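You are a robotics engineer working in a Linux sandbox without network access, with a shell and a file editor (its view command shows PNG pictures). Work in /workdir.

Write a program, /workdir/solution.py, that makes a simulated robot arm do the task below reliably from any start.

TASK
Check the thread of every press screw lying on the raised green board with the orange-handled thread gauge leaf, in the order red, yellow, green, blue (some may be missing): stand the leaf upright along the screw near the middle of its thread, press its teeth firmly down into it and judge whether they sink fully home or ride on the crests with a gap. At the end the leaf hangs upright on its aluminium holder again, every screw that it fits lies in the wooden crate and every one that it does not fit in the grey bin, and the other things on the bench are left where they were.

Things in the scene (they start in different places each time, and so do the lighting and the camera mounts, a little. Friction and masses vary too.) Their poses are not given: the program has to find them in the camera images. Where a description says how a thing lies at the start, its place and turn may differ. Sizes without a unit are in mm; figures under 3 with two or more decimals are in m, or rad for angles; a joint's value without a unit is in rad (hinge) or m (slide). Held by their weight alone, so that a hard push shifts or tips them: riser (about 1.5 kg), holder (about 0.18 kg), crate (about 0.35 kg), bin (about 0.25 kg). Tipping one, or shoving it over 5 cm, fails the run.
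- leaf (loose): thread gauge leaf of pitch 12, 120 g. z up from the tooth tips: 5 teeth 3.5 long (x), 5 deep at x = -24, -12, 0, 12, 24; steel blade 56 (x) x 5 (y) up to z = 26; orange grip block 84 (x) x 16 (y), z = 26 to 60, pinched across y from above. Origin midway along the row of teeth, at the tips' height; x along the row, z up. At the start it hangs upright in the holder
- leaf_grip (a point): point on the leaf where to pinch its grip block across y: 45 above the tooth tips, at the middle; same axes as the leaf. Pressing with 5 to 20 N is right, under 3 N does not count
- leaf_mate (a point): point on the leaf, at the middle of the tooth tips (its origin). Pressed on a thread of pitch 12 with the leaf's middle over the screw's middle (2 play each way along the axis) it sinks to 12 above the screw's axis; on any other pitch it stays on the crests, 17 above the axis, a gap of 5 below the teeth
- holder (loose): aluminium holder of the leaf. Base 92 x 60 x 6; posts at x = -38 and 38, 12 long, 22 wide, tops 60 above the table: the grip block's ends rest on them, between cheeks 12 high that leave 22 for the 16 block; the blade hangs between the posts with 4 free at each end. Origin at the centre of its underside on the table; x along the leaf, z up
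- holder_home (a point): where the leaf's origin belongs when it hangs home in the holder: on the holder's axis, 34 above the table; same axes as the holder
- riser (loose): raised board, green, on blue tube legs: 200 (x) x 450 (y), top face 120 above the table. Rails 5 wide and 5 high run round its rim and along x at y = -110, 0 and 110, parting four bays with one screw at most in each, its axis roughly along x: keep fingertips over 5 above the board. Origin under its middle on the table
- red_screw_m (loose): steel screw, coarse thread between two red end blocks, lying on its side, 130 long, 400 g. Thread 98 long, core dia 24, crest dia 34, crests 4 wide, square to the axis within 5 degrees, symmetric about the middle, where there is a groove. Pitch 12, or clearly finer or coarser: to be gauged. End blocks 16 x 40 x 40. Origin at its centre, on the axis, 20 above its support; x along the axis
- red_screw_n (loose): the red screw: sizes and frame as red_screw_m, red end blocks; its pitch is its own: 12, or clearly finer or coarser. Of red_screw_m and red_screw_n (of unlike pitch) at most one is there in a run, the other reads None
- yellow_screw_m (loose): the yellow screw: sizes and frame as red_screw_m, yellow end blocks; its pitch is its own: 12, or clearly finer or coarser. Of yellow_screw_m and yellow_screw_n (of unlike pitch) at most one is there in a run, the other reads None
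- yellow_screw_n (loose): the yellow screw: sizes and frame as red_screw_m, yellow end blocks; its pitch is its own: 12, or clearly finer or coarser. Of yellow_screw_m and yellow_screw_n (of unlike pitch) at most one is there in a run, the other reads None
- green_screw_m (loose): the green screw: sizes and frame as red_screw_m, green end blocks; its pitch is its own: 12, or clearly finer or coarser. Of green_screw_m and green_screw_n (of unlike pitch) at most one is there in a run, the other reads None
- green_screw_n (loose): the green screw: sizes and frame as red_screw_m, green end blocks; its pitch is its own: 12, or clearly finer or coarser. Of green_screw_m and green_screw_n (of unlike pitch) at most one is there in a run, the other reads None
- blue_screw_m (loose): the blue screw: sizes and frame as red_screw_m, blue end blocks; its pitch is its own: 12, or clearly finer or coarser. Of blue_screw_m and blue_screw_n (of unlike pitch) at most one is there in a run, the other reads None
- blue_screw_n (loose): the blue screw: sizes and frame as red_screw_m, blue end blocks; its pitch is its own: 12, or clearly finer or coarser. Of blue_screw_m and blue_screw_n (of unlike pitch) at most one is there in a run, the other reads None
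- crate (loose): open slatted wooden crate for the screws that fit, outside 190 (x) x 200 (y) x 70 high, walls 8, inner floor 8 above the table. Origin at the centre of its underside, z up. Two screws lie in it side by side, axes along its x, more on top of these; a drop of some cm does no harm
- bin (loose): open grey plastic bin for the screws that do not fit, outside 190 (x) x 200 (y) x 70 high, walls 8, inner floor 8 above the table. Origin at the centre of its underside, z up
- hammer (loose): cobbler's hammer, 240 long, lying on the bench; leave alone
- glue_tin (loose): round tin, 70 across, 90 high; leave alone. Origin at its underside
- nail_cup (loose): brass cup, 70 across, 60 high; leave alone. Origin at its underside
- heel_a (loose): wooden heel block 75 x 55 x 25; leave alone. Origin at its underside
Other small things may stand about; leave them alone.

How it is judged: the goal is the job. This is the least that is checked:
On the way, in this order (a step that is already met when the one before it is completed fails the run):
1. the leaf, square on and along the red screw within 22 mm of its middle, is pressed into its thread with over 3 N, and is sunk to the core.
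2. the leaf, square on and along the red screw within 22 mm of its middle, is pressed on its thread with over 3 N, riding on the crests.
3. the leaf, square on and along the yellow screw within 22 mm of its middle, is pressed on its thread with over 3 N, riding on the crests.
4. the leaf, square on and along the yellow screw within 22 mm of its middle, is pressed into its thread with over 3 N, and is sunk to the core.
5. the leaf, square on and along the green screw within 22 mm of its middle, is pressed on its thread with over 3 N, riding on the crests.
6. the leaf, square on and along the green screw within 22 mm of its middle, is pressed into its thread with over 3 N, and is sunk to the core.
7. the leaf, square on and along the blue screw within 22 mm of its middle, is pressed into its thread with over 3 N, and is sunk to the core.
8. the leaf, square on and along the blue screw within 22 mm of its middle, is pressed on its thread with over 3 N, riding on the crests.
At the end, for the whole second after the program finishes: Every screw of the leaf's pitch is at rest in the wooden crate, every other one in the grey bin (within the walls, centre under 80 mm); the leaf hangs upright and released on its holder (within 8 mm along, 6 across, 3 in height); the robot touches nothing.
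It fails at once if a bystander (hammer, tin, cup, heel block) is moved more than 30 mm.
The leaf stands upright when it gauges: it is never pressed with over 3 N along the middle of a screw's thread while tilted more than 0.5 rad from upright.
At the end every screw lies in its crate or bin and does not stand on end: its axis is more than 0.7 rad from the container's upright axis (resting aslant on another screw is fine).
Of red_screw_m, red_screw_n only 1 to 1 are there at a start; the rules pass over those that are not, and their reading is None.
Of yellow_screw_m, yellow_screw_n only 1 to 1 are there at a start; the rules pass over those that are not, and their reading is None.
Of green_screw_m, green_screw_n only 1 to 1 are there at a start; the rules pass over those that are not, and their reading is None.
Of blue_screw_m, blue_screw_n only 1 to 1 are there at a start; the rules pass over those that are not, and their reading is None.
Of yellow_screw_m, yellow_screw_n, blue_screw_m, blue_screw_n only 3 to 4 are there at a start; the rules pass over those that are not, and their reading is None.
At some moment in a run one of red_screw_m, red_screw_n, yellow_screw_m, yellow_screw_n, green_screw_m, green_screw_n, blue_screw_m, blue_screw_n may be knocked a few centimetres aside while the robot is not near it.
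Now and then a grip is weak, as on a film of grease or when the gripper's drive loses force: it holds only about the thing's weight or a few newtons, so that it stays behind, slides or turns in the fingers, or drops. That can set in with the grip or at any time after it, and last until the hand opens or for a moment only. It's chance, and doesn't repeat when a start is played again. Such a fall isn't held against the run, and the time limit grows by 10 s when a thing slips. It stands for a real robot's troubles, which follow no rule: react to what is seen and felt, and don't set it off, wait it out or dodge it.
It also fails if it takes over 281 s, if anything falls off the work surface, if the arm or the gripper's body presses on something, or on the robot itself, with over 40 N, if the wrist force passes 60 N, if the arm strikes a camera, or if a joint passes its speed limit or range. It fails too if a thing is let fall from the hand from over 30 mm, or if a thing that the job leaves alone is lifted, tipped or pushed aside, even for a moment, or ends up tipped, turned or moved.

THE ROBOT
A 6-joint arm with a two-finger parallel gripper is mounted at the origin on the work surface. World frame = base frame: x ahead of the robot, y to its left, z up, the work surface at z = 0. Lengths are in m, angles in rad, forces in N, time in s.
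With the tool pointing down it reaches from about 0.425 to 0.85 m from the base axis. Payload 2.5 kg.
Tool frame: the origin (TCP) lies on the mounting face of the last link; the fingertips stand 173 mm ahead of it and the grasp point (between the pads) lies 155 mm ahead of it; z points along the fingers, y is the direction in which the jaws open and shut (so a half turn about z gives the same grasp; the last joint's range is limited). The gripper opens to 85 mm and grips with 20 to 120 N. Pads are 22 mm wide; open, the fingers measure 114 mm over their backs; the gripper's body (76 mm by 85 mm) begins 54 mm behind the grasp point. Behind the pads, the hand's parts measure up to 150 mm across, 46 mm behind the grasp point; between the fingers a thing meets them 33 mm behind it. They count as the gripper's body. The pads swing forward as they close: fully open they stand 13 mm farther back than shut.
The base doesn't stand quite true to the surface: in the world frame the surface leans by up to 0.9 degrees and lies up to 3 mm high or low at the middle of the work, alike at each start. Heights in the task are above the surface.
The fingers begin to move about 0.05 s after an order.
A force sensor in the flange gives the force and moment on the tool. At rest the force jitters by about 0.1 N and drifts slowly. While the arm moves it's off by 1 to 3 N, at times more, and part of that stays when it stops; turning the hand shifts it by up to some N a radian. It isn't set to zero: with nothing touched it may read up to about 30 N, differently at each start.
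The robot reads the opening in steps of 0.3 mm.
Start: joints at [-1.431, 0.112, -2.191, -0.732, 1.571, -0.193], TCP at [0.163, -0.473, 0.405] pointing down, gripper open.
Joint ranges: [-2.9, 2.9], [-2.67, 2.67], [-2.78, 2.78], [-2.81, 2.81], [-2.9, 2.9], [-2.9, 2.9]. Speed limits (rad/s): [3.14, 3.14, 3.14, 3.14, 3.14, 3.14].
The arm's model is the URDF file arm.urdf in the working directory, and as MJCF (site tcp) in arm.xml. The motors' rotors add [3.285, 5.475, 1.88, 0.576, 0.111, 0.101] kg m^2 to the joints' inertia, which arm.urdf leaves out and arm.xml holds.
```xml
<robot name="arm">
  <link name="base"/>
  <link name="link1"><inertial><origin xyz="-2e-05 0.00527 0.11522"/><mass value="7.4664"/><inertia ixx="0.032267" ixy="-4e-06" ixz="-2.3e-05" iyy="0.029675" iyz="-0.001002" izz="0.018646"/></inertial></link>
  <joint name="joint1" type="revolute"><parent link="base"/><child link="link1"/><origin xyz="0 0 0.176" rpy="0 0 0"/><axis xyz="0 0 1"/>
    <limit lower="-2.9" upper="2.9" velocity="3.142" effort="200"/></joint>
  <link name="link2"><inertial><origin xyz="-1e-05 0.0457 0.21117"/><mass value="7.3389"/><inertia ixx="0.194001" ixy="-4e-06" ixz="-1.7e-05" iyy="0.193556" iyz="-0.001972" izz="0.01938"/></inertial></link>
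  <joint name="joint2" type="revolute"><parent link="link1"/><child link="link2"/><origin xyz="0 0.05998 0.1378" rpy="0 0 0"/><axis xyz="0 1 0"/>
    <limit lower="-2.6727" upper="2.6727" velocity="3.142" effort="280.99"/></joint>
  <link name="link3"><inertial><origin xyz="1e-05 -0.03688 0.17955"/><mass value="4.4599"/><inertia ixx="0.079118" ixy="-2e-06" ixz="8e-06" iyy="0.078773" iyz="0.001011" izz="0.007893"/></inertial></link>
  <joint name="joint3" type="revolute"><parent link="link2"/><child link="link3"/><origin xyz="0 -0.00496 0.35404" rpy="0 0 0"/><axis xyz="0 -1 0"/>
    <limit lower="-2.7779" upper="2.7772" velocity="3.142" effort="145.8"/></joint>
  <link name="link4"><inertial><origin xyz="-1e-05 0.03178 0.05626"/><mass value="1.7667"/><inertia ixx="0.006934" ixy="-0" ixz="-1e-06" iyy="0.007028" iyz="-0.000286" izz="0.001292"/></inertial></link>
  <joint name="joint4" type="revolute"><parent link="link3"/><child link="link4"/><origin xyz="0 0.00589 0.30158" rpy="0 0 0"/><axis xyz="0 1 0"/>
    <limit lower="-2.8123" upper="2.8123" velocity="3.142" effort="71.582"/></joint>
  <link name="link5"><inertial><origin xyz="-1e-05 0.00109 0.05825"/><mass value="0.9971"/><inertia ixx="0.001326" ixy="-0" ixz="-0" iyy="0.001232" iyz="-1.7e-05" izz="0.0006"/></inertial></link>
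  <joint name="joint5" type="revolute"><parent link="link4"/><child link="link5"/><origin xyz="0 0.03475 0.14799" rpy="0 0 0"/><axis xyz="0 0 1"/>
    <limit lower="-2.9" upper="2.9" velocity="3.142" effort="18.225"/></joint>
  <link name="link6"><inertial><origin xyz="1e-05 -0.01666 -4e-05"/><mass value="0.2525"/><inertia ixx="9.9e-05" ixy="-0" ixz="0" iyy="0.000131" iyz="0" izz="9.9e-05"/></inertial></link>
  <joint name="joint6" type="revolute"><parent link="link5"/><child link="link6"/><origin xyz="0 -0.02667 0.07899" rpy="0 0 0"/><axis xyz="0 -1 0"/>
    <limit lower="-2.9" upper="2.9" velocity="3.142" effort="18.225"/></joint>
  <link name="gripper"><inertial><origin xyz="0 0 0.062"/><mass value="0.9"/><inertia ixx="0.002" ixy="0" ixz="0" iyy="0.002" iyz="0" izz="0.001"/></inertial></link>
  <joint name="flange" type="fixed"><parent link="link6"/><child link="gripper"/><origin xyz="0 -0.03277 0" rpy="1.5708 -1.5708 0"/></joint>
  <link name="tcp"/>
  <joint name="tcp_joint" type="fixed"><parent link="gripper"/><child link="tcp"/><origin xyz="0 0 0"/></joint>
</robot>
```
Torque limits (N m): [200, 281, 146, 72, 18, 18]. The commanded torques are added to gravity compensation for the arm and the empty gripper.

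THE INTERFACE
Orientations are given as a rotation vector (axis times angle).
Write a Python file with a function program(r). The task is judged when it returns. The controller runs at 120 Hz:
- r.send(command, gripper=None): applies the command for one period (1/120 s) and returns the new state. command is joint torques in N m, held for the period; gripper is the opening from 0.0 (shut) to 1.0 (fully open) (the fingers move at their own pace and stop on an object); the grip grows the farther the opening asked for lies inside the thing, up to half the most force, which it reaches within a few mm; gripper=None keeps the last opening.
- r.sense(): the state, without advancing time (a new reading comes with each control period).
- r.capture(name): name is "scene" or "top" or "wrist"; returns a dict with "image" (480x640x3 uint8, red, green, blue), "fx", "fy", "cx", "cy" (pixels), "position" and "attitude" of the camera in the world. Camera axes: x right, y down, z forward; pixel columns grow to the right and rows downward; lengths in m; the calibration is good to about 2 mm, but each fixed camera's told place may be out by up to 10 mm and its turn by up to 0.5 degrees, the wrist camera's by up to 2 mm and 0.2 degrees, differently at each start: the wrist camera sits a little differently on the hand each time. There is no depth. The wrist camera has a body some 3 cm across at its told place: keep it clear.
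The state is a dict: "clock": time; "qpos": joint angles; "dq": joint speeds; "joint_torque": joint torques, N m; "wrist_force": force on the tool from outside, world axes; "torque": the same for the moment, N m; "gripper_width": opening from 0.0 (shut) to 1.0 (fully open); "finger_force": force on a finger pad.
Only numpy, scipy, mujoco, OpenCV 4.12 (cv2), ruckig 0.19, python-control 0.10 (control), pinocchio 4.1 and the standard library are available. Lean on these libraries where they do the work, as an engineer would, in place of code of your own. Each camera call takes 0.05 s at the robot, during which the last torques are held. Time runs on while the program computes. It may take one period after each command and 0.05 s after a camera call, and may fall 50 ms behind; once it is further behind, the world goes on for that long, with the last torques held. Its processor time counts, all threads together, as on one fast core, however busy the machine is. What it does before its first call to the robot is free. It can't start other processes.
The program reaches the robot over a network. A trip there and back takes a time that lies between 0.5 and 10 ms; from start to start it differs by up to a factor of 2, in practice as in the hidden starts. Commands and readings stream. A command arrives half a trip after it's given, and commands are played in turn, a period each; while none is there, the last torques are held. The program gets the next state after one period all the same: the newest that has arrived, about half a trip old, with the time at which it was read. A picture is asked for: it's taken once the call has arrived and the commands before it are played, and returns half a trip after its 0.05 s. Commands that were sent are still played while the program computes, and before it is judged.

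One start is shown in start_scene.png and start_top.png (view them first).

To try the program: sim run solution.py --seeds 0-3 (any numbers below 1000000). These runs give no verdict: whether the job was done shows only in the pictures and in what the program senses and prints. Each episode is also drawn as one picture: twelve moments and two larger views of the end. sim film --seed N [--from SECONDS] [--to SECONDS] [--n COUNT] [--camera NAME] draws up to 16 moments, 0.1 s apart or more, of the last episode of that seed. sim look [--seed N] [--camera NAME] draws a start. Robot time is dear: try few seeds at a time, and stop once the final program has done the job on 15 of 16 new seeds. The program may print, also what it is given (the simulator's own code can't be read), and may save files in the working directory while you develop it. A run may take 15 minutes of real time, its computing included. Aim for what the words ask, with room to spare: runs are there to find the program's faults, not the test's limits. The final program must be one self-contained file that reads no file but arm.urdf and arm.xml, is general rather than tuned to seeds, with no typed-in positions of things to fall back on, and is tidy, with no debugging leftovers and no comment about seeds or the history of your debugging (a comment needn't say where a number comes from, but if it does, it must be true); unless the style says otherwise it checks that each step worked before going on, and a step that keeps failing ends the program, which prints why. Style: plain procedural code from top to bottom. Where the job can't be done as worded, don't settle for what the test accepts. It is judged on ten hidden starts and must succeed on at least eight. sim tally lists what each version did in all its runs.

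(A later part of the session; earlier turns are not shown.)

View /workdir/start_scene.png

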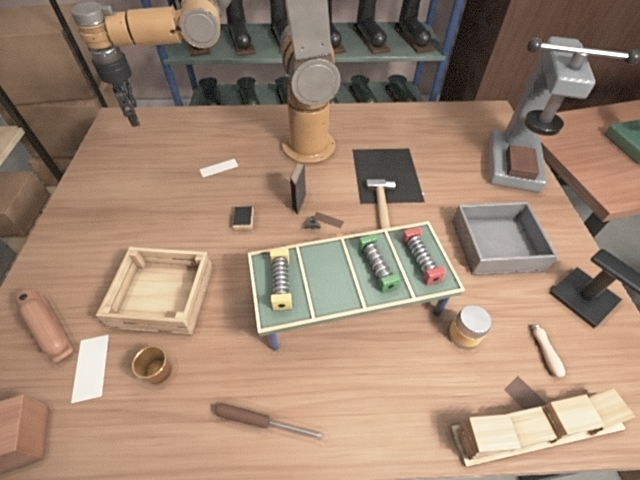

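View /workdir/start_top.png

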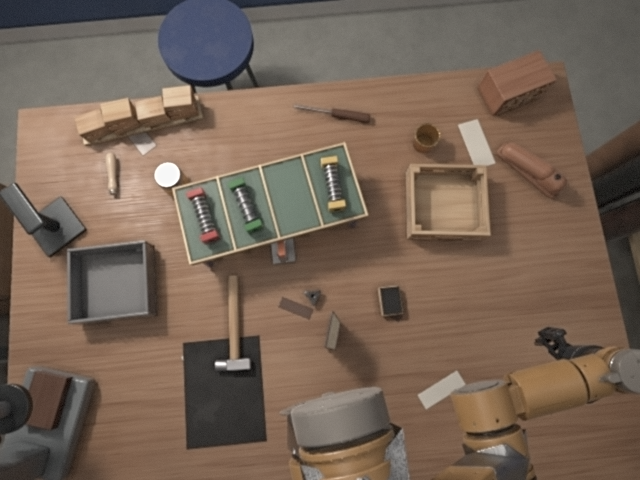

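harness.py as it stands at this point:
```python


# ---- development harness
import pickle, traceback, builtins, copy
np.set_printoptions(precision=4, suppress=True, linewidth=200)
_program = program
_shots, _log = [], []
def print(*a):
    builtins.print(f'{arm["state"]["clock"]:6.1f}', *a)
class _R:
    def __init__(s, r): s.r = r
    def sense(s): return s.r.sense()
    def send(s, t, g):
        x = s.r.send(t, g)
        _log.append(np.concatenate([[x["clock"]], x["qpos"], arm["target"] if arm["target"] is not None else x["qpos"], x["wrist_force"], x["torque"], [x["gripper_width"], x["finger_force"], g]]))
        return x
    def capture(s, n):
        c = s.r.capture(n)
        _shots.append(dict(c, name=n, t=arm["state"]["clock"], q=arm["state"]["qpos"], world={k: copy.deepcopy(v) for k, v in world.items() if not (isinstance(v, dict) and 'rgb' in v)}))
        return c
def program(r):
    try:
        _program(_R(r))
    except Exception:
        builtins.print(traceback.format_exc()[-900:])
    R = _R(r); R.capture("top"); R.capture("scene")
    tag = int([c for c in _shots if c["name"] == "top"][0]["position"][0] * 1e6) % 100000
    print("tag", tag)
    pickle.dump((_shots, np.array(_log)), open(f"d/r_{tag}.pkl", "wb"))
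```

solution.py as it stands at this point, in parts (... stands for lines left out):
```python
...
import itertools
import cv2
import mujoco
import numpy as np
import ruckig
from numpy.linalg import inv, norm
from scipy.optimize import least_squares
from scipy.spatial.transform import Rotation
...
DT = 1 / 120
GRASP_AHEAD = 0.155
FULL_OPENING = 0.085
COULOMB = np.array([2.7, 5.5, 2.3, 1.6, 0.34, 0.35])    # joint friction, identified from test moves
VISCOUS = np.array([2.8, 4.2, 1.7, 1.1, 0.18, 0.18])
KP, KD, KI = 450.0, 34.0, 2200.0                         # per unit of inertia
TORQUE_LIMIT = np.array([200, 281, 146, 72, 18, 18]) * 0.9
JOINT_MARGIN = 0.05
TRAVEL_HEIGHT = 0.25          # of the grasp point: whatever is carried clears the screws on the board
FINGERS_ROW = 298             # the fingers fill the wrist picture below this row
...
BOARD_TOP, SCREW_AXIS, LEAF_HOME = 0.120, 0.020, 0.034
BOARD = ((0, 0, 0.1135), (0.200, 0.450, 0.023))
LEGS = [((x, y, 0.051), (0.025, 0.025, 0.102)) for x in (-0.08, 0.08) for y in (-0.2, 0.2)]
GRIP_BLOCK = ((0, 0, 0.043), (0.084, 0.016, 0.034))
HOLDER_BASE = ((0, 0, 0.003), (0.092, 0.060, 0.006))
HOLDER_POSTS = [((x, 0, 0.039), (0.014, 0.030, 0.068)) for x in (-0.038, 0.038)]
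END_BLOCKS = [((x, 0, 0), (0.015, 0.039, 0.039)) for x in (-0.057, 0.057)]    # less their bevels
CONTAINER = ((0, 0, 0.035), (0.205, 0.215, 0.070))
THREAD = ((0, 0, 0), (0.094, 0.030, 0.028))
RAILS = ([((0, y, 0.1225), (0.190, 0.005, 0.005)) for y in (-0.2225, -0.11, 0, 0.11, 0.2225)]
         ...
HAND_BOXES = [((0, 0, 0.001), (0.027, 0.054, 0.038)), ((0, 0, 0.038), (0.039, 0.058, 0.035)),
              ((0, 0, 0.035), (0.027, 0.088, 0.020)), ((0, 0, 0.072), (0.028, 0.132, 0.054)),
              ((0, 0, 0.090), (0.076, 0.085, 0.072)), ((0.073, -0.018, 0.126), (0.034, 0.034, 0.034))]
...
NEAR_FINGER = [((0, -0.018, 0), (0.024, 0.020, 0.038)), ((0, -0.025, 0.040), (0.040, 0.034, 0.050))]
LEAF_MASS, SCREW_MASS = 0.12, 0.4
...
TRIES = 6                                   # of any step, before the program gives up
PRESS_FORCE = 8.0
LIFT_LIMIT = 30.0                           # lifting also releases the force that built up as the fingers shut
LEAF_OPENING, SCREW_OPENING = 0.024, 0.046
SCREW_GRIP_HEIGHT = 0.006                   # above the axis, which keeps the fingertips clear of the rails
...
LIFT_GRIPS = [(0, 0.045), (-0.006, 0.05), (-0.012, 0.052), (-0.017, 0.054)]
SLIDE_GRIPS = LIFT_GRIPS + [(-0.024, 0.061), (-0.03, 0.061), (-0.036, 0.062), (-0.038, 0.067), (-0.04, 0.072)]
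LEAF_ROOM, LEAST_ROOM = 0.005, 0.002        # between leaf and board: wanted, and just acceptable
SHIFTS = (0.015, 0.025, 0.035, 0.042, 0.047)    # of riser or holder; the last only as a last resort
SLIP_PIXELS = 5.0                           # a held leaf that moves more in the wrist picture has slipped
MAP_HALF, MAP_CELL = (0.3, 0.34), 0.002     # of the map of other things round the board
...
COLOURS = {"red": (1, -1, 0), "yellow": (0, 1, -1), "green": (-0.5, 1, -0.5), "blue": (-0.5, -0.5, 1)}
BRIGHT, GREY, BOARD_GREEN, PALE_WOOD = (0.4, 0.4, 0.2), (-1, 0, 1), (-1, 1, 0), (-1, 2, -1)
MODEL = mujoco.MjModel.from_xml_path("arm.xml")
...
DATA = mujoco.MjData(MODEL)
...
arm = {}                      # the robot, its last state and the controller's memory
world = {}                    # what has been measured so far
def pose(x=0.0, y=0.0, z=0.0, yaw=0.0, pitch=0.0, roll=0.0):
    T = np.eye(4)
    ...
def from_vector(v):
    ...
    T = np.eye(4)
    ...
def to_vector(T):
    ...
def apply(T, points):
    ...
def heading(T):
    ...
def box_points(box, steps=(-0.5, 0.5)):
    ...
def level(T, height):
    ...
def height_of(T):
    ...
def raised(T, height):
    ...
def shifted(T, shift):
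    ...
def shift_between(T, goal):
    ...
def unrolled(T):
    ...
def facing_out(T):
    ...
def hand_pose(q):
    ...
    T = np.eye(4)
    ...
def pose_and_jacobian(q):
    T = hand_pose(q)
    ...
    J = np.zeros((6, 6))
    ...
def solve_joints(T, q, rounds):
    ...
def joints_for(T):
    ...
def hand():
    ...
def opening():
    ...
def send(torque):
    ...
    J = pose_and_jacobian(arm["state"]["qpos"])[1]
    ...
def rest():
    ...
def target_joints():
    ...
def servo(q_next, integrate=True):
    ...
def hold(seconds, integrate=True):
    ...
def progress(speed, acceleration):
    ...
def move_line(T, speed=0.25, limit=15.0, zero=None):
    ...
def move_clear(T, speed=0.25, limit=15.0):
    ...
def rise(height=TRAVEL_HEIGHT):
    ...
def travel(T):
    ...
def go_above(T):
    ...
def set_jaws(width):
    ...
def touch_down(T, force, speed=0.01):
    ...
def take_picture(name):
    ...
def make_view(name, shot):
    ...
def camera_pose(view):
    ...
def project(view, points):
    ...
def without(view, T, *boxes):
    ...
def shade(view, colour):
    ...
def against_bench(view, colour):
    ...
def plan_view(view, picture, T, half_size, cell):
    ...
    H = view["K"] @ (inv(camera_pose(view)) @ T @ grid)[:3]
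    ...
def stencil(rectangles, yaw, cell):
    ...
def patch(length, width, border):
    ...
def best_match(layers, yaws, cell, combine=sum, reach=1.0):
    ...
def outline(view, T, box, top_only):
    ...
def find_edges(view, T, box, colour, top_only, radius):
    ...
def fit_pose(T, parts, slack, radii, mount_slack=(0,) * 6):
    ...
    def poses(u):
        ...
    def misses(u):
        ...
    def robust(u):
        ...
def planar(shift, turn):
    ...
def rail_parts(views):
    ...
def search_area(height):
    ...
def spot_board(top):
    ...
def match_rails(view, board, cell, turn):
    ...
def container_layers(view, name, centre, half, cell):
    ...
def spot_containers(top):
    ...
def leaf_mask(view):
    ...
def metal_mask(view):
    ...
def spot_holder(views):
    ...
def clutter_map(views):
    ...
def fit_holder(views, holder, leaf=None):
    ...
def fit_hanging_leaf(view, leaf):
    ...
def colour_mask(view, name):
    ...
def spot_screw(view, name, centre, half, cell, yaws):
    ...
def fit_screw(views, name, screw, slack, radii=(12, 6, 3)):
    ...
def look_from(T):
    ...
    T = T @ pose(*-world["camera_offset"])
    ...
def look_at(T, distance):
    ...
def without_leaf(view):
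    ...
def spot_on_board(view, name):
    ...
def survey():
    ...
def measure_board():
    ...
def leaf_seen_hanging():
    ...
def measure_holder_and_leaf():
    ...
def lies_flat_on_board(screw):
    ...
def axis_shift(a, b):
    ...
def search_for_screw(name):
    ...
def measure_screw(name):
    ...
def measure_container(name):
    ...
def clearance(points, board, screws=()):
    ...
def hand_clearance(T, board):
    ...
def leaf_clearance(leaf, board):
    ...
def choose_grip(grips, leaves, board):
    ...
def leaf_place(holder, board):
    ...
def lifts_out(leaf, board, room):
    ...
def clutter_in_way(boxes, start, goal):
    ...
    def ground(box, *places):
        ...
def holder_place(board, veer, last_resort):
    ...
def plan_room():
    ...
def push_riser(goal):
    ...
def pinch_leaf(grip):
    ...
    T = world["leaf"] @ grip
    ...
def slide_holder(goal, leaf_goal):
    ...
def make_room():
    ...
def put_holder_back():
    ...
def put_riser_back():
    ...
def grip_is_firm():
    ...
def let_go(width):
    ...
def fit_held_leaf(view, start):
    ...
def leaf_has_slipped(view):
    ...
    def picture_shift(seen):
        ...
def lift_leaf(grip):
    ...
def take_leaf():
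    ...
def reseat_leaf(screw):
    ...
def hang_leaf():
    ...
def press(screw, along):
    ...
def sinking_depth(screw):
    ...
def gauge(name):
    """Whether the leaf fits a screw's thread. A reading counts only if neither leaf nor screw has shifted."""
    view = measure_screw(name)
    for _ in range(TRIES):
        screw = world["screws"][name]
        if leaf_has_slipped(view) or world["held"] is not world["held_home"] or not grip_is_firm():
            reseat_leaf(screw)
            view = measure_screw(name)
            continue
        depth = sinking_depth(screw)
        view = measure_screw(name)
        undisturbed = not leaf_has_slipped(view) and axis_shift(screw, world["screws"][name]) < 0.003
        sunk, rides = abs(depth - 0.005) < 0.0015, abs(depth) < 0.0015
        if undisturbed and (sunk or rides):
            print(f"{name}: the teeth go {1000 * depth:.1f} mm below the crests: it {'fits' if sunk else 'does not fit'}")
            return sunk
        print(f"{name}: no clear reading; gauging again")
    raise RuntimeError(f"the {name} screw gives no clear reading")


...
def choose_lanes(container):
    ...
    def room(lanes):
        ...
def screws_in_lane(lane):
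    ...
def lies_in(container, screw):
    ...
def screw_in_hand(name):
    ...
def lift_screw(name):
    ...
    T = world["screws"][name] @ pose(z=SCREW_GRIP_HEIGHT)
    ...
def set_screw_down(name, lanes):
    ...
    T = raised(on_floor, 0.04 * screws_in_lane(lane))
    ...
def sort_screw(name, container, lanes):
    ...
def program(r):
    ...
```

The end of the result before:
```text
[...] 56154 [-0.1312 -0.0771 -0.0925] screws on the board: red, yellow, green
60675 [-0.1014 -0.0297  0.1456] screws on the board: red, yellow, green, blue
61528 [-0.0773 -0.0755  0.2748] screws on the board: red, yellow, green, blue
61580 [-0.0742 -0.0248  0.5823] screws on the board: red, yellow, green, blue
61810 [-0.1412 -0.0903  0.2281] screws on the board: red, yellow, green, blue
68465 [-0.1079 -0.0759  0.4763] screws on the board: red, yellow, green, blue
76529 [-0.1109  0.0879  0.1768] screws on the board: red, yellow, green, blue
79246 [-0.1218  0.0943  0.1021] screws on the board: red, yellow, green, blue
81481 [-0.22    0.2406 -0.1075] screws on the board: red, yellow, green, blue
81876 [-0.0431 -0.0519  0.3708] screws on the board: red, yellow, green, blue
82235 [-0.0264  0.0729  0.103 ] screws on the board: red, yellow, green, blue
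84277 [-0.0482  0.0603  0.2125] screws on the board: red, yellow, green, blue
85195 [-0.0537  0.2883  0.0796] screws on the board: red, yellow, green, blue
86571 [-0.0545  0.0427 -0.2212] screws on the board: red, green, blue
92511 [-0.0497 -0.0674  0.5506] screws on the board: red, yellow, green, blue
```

```bash
cd /workdir && python3 - <<'E'
s=open('tail.py').read()
s=s.replace('''            print(f"{name}: the teeth go {1000 * depth:.1f} mm below the crests: it {'fits' if sunk else 'does not fit'}")''','''            verdict = "fits" if sunk else "does not fit"
            print(f"{name}: the teeth go {1000 * depth:.1f} mm below the crests: it {verdict}")''')
open('tail.py','w').write(s)
h=open('harness.py').read()
h=h.replace('''        x = s.r.send(t, g)
''','''        now = arm["state"]["clock"]
        if arm["load"] and not _f["load"]:
            _f["t0"] = now; _f[arm["load"]] = _f.get(arm["load"], 0) + 1
        _f["load"] = arm["load"]
        for mass, nth, delay, length, width in FAULTS:
            if arm["load"] == mass and _f[mass] == nth and delay <= now - _f["t0"] < delay + length:
                if _f.get("on") != (mass, nth, delay): print("FAULT", mass, nth, delay, hand()[:3, 3]); _f["on"] = (mass, nth, delay)
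                g = width / 0.085
        x = s.r.send(t, g)
''').replace("_shots, _log = [], []","_shots, _log, _f = [], [], {'load': 0}\nFAULTS = []")
h+='''
def _wrap(name):
    f = globals()[name]
    def g(*a):
        out = f(*a)
        if name == "measure_screw": print("  ", a[0], to_vector(inv(world["bench"]) @ world["screws"][a[0]]))
        elif name == "leaf_has_slipped": print("   held", out, 1000 * to_vector(world["held"] @ inv(world["held_home"])), opening())
        else: print("  ", name, out)
        return out
    globals()[name] = g
for _n in ("measure_screw", "leaf_has_slipped", "press"): _wrap(_n)
'''
open('harness.py','w').write(h)
E
python3 build.py; cat solution.py harness.py > dev.py
sed 's/^FAULTS = \[\]/FAULTS = [(0.4,1,1.3,0.4,0.04),(0.4,3,1.9,0.4,0.04),(0.4,5,2.3,0.4,0.04)]/' dev.py > fa.py
sed 's/^FAULTS = \[\]/FAULTS = [(0.12,1,2.0,0.12,0.0165),(0.12,2,6.0,2.0,0.0160),(0.12,1,6.0,2.0,0.0160)]/' dev.py > fb.py
(sim run fa.py --seeds 102 > o102.txt &  sim run fa.py --seeds 104 > o104.txt & sim run fb.py --seeds 105 > o105.txt & sim run fb.py --seeds 106 > o106.txt; wait); cat o102.txt o104.txt o105.txt o106.txt
```

```text
seed 102: stopped at 238.17 s: the program stopped with an error, or used up its computing time (238.17 s, 2.58 s of it while the program computed)
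  peaks (forces smoothed over 0.04 s; joint_speed as a share of its limit): {'wrist_N': 14.96, 'joint_speed': 0.58}
  printed:
    Traceback (most recent call last):
      File "/workdir/fa.py", line 1286, in program
        pickle.dump((_shots, np.array(_log)), open(f"d/r_{tag}.pkl", "wb"))
        ~~~~~~~~~~~^^^^^^^^^^^^^^^^^^^^^^^^^^^^^^^^^^^^^^^^^^^^^^^^^^^^^^^^
    OSError: [Errno 27] File too large
       9.1 screws on the board: red, yellow, green, blue
      11.9 the board overhangs the leaf: easing the riser back 15 mm
      20.8 the board overhangs the leaf: drawing the holder out 33 mm
      37.5    red [ 0.6698  0.1672  0.14    0.      0.     -0.1657]
      37.5    held False [0. 0. 0. 0. 0. 0.] 0.01526516393442623
      41.1    press 0.01706179828564839
      43.2    press 0.01693869207068697
      45.4    press 0.017122735358402863
      47.5    press 0.017007939584984873
      49.0    red [ 0.6698  0.1673  0.14   -0.     -0.     -0.1651]
      49.0    held False [0. 0. 0. 0. 0. 0.] 0.01526516393442623
      49.0 red: the teeth go -0.1 mm below the crests: it does not fit
      50.1    yellow [ 0.6456  0.0629  0.14   -0.     -0.     -0.2305]
      50.1    held False [0. 0. 0. 0. 0. 0.] 0.01526516393442623
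      54.2    press 0.012216487903069666
      56.4    press 0.017108366513678072
      57.9    yellow [ 0.6457  0.0629  0.14   -0.     -0.     -0.2286]
      57.9    held False [0. 0. 0. 0. 0. 0.] 0.01526516393442623
      57.9 yellow: the teeth go 4.9 mm below the crests: it fits
      60.2    green [ 0.6302 -0.1286  0.14   -0.     -0.     -0.1336]
      60.2    held False [0. 0. 0. 0. 0. 0.] 0.01526516393442623
      63.8    press 0.016960550900653314
      66.0    press 0.016819377040111327
      68.2    press 0.016979751012446254
      70.3    press 0.01689068043582772
      71.9    green [ 0.6302 -0.1285  0.14   -0.     -0.     -0.1329]
      71.9    held False [0. 0. 0. 0. 0. 0.] 0.01526516393442623
      71.9 green: the teeth go -0.1 mm below the crests: it does not fit
      72.8    blue [ 0.6311 -0.0485  0.14   -0.     -0.     -0.1157]
      72.8    held False [0. 0. 0. 0. 0. 0.] 0.01526516393442623
      76.5    press 0.017041264204330248
      78.6    press 0.017060594138913233
      80.8    press 0.0170633330905356
      82.9    press 0.017006023637247937
      84.5    blue [ 0.6312 -0.0486  0.14   -0.     -0.     -0.1177]
      84.5    held False [0. 0. 0. 0. 0. 0.] 0.01526516393442623
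      84.5 blue: the teeth go 0.1 mm below the crests: it does not fit
      87.1    held False [0. 0. 0. 0. 0. 0.] 0.01526516393442623
     107.1    yellow [ 0.6457  0.063   0.14   -0.     -0.     -0.2314]
     111.3 FAULT 0.4 1 1.3 [0.6486 0.0628 0.2316]
     113.2 the yellow screw has dropped
     115.4    yellow [ 0.6488  0.0551  0.14   -0.     -0.     -0.2323]
     127.3    yellow [ 0.4436 -0.5217  0.0289  0.     -0.      0.1215]
     127.3 yellow lies in the crate
     131.5    red [ 0.6698  0.1673  0.14    0.     -0.     -0.1656]
     136.3 FAULT 0.4 3 1.9 [0.6389 0.2097 0.2482]
     137.1 the red screw has dropped
     138.7 the red screw isn't where it was; searching
     146.0    red [ 0.7211  0.4637  0.0196  0.0003 -0.0007  0.9137]
     159.4 the red screw isn't where it was; searching
     168.1    red [ 0.461   0.3508  0.0396 -0.0272 -0.2946 -0.1826]
     168.1 red lies in the bin
     170.4    green [ 0.6302 -0.1285  0.14   -0.      0.     -0.1346]
     175.7 FAULT 0.4 5 2.3 [0.6166 0.1443 0.2474]
     176.5 the green screw has dropped
     178.6 the green screw isn't where it was; searching
     185.3    green [ 0.5685  0.305   0.0201  0.0014 -0.0018  1.3035]
     197.6 the green screw isn't where it was; searching
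     206.2    green [ 0.4613  0.4079  0.0295  0.0054 -0.1273  0.0844]
     206.2 green lies in the bin
     209.1    blue [ 0.6373 -0.0599  0.14   -0.      0.     -0.1241]
     219.2 the blue screw isn't where it was; searching
     229.5    blue [ 0.471   0.3128  0.0183 -0.0024 -0.0664 -0.0735]
     229.5 blue lies in the bin
     237.7 done
     238.1 tag 60675
seed 102 drawn, picture: /workdir/pics/film_36_102.png
1 run
seed 104: ran (183.89 s, 2.08 s of it while the program computed)
  peaks (forces smoothed over 0.04 s; joint_speed as a share of its limit): {'wrist_N': 8.19, 'joint_speed': 0.58}
  printed:
       9.0 screws on the board: red, yellow, green, blue
      19.4    red [ 0.6282 -0.2178  0.14   -0.     -0.      0.0404]
      19.4    held True [ 1.6541 -0.      1.2842  0.     -8.7778  0.    ] 0.01526516393442623
      19.4 the leaf is loose or askew in the fingers; seating it again
      25.4    red [ 0.6281 -0.2178  0.14   -0.     -0.      0.0425]
      25.4    held False [0. 0. 0. 0. 0. 0.] 0.014953629976580798
      29.0    press 0.016507330904866058
      31.3    press 0.016370468840728944
      33.5    press 0.01655737544972693
      35.7    press 0.01646303693617248
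      37.3    red [ 0.6282 -0.2179  0.14   -0.     -0.      0.0396]
      37.3    held False [0. 0. 0. 0. 0. 0.] 0.014953629976580798
      37.3 red: the teeth go -0.1 mm below the crests: it does not fit
      38.8    yellow [ 0.6065  0.1074  0.14    0.     -0.      0.082 ]
      38.8    held False [0. 0. 0. 0. 0. 0.] 0.014953629976580798
      42.4    press 0.01693824222756128
      44.6    press 0.01692159048792155
      46.8    press 0.016965193865598555
      48.9    press 0.01689575999554336
      50.5    yellow [ 0.6066  0.1073  0.14   -0.     -0.      0.0831]
      50.5    held False [0. 0. 0. 0. 0. 0.] 0.014953629976580798
      50.5 yellow: the teeth go 0.0 mm below the crests: it does not fit
      51.8    green [ 0.6292 -0.1071  0.14   -0.      0.      0.0643]
      51.8    held False [0. 0. 0. 0. 0. 0.] 0.014953629976580798
      55.5    press 0.016631420595124104
      57.7    press 0.016483697800783306
      60.0    press 0.016660413509968726
      62.1    press 0.016572533501205584
      63.7    green [ 0.6291 -0.107   0.14   -0.     -0.      0.063 ]
      63.7    held False [0. 0. 0. 0. 0. 0.] 0.014953629976580798
      63.7 green: the teeth go -0.1 mm below the crests: it does not fit
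      64.8    blue [ 0.6252  0.0029  0.14   -0.      0.      0.0887]
      64.8    held False [0. 0. 0. 0. 0. 0.] 0.014953629976580798
      68.4    press 0.016796689247921506
      70.6    press 0.016802286415659368
      72.8    press 0.016830983510274462
      74.9    press 0.016775016290327988
      76.5    blue [ 0.6251  0.0029  0.14   -0.     -0.      0.0879]
      76.5    held False [0. 0. 0. 0. 0. 0.] 0.014953629976580798
      76.5 blue: the teeth go 0.0 mm below the crests: it does not fit
      78.0    held False [0. 0. 0. 0. 0. 0.] 0.014953629976580798
      90.2    red [ 0.6629 -0.233   0.14   -0.     -0.      0.0908]
      94.5 FAULT 0.4 1 1.3 [ 0.6653 -0.2337  0.231 ]
      96.5 the red screw has dropped
      98.8    red [ 0.6588 -0.2274  0.14   -0.     -0.      0.022 ]
     110.5    red [ 0.4724  0.4121  0.03   -0.      0.     -0.1036]
     110.5 red lies in the bin
     112.5    yellow [ 0.6066  0.1074  0.14   -0.     -0.      0.0785]
     117.2 FAULT 0.4 3 1.9 [0.6055 0.1586 0.247 ]
     118.2 the yellow screw has dropped
     120.0 the yellow screw isn't where it was; searching
     126.8    yellow [ 0.5822  0.2702  0.0208  0.      0.0063 -0.0005]
     139.4    yellow [ 0.4785  0.472   0.0301 -0.     -0.     -0.105 ]
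     139.4 yellow lies in the bin
     141.8    green [ 0.629  -0.107   0.14   -0.      0.      0.0619]
     147.1 FAULT 0.4 5 2.3 [0.613  0.1638 0.2471]
     147.8 the green screw has dropped
     149.9 the green screw isn't where it was; searching
     156.3    green [ 0.5788  0.2687  0.0203 -0.0009  0.0057  0.2986]
     168.8    green [ 0.4725  0.4122  0.0696 -0.     -0.     -0.1035]
     168.8 green lies in the bin
     170.8    blue [ 0.6251  0.003   0.14   -0.     -0.      0.0851]
     182.1    blue [ 0.4786  0.4719  0.0697 -0.      0.     -0.1019]
     182.1 blue lies in the bin
     182.1 done
     182.5 tag 81481
seed 104 drawn, picture: /workdir/pics/film_37_104.png
1 run
seed 105: ran (29.07 s, 1.59 s of it while the program computed)
  peaks (forces smoothed over 0.04 s; joint_speed as a share of its limit): {'wrist_N': 3.92, 'joint_speed': 0.58}
  printed:
       9.1 screws on the board: red, yellow, green
      11.6 the board overhangs the leaf: drawing the holder out 4 mm
      25.8 FAULT 0.12 1 2.0 [0.5078 0.0087 0.247 ]
      27.3    red [ 0.6743 -0.0906  0.14   -0.     -0.      0.2388]
      27.3 stopped: the leaf has dropped, and lying flat it can't be pinched across its grip block
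      27.6 tag 55911
seed 105 drawn, picture: /workdir/pics/film_38_105.png
1 run
seed 106: ran (30.22 s, 1.89 s of it while the program computed)
  peaks (forces smoothed over 0.04 s; joint_speed as a share of its limit): {'wrist_N': 4.62, 'joint_speed': 0.58}
  printed:
       9.4 screws on the board: red, yellow, green
      12.0 the board overhangs the leaf: drawing the holder out 18 mm
      26.8 FAULT 0.12 1 2.0 [ 0.5035 -0.0118  0.2469]
      28.4    red [ 0.6614  0.2268  0.14    0.     -0.     -0.1125]
      28.4 stopped: the leaf has dropped, and lying flat it can't be pinched across its grip block
      28.8 tag 56154
seed 106 drawn, picture: /workdir/pics/film_35_106.png
1 run
```

View /workdir/pics/film_36_102.png

```bash
cd /workdir && sim film --seed 102 --from 155 --to 170 --n 16 --camera wrist; ls -la d/r_60675.pkl; du -sh d
```

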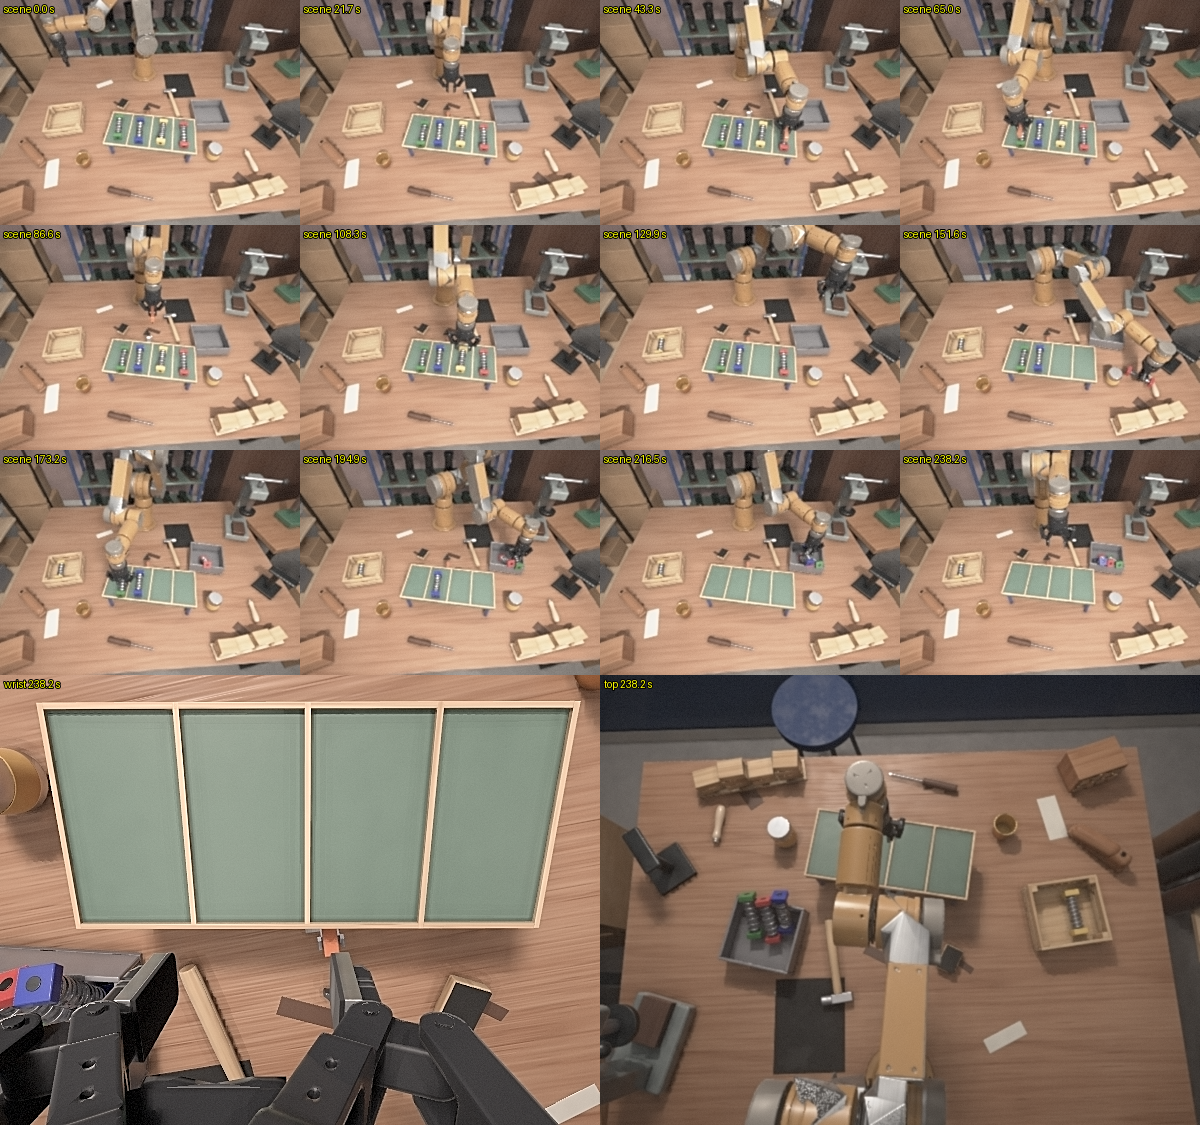

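```text
picture: /workdir/pics/part_1_102.png
-rw-r--r-- 1 agent agent 67108864 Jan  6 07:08 d/r_60675.pkl
650M	d
```

View /workdir/pics/part_1_102.png

```bash
cd /workdir && sim film --seed 102 --from 128 --to 160 --n 16 --camera top
```

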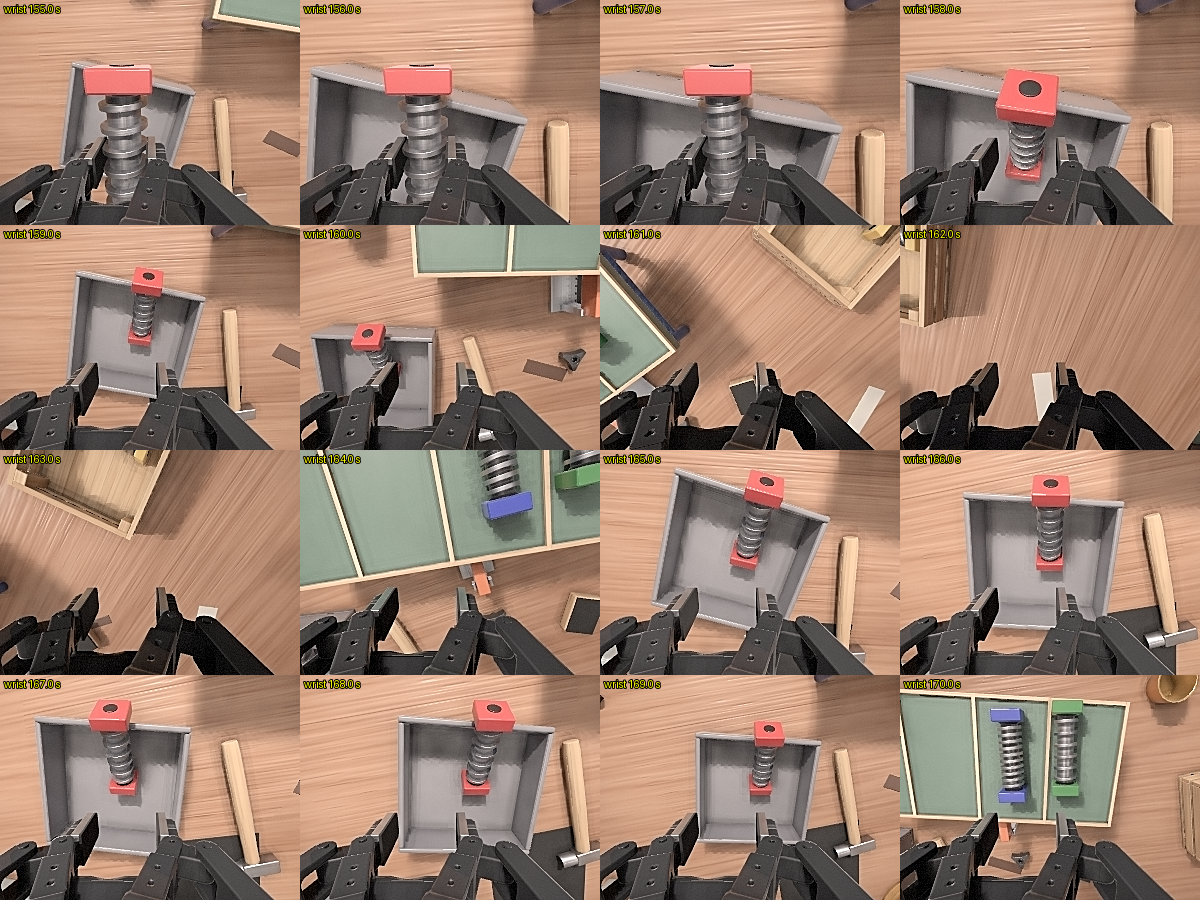

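```text
picture: /workdir/pics/part_2_102.png
```

View /workdir/pics/part_2_102.png

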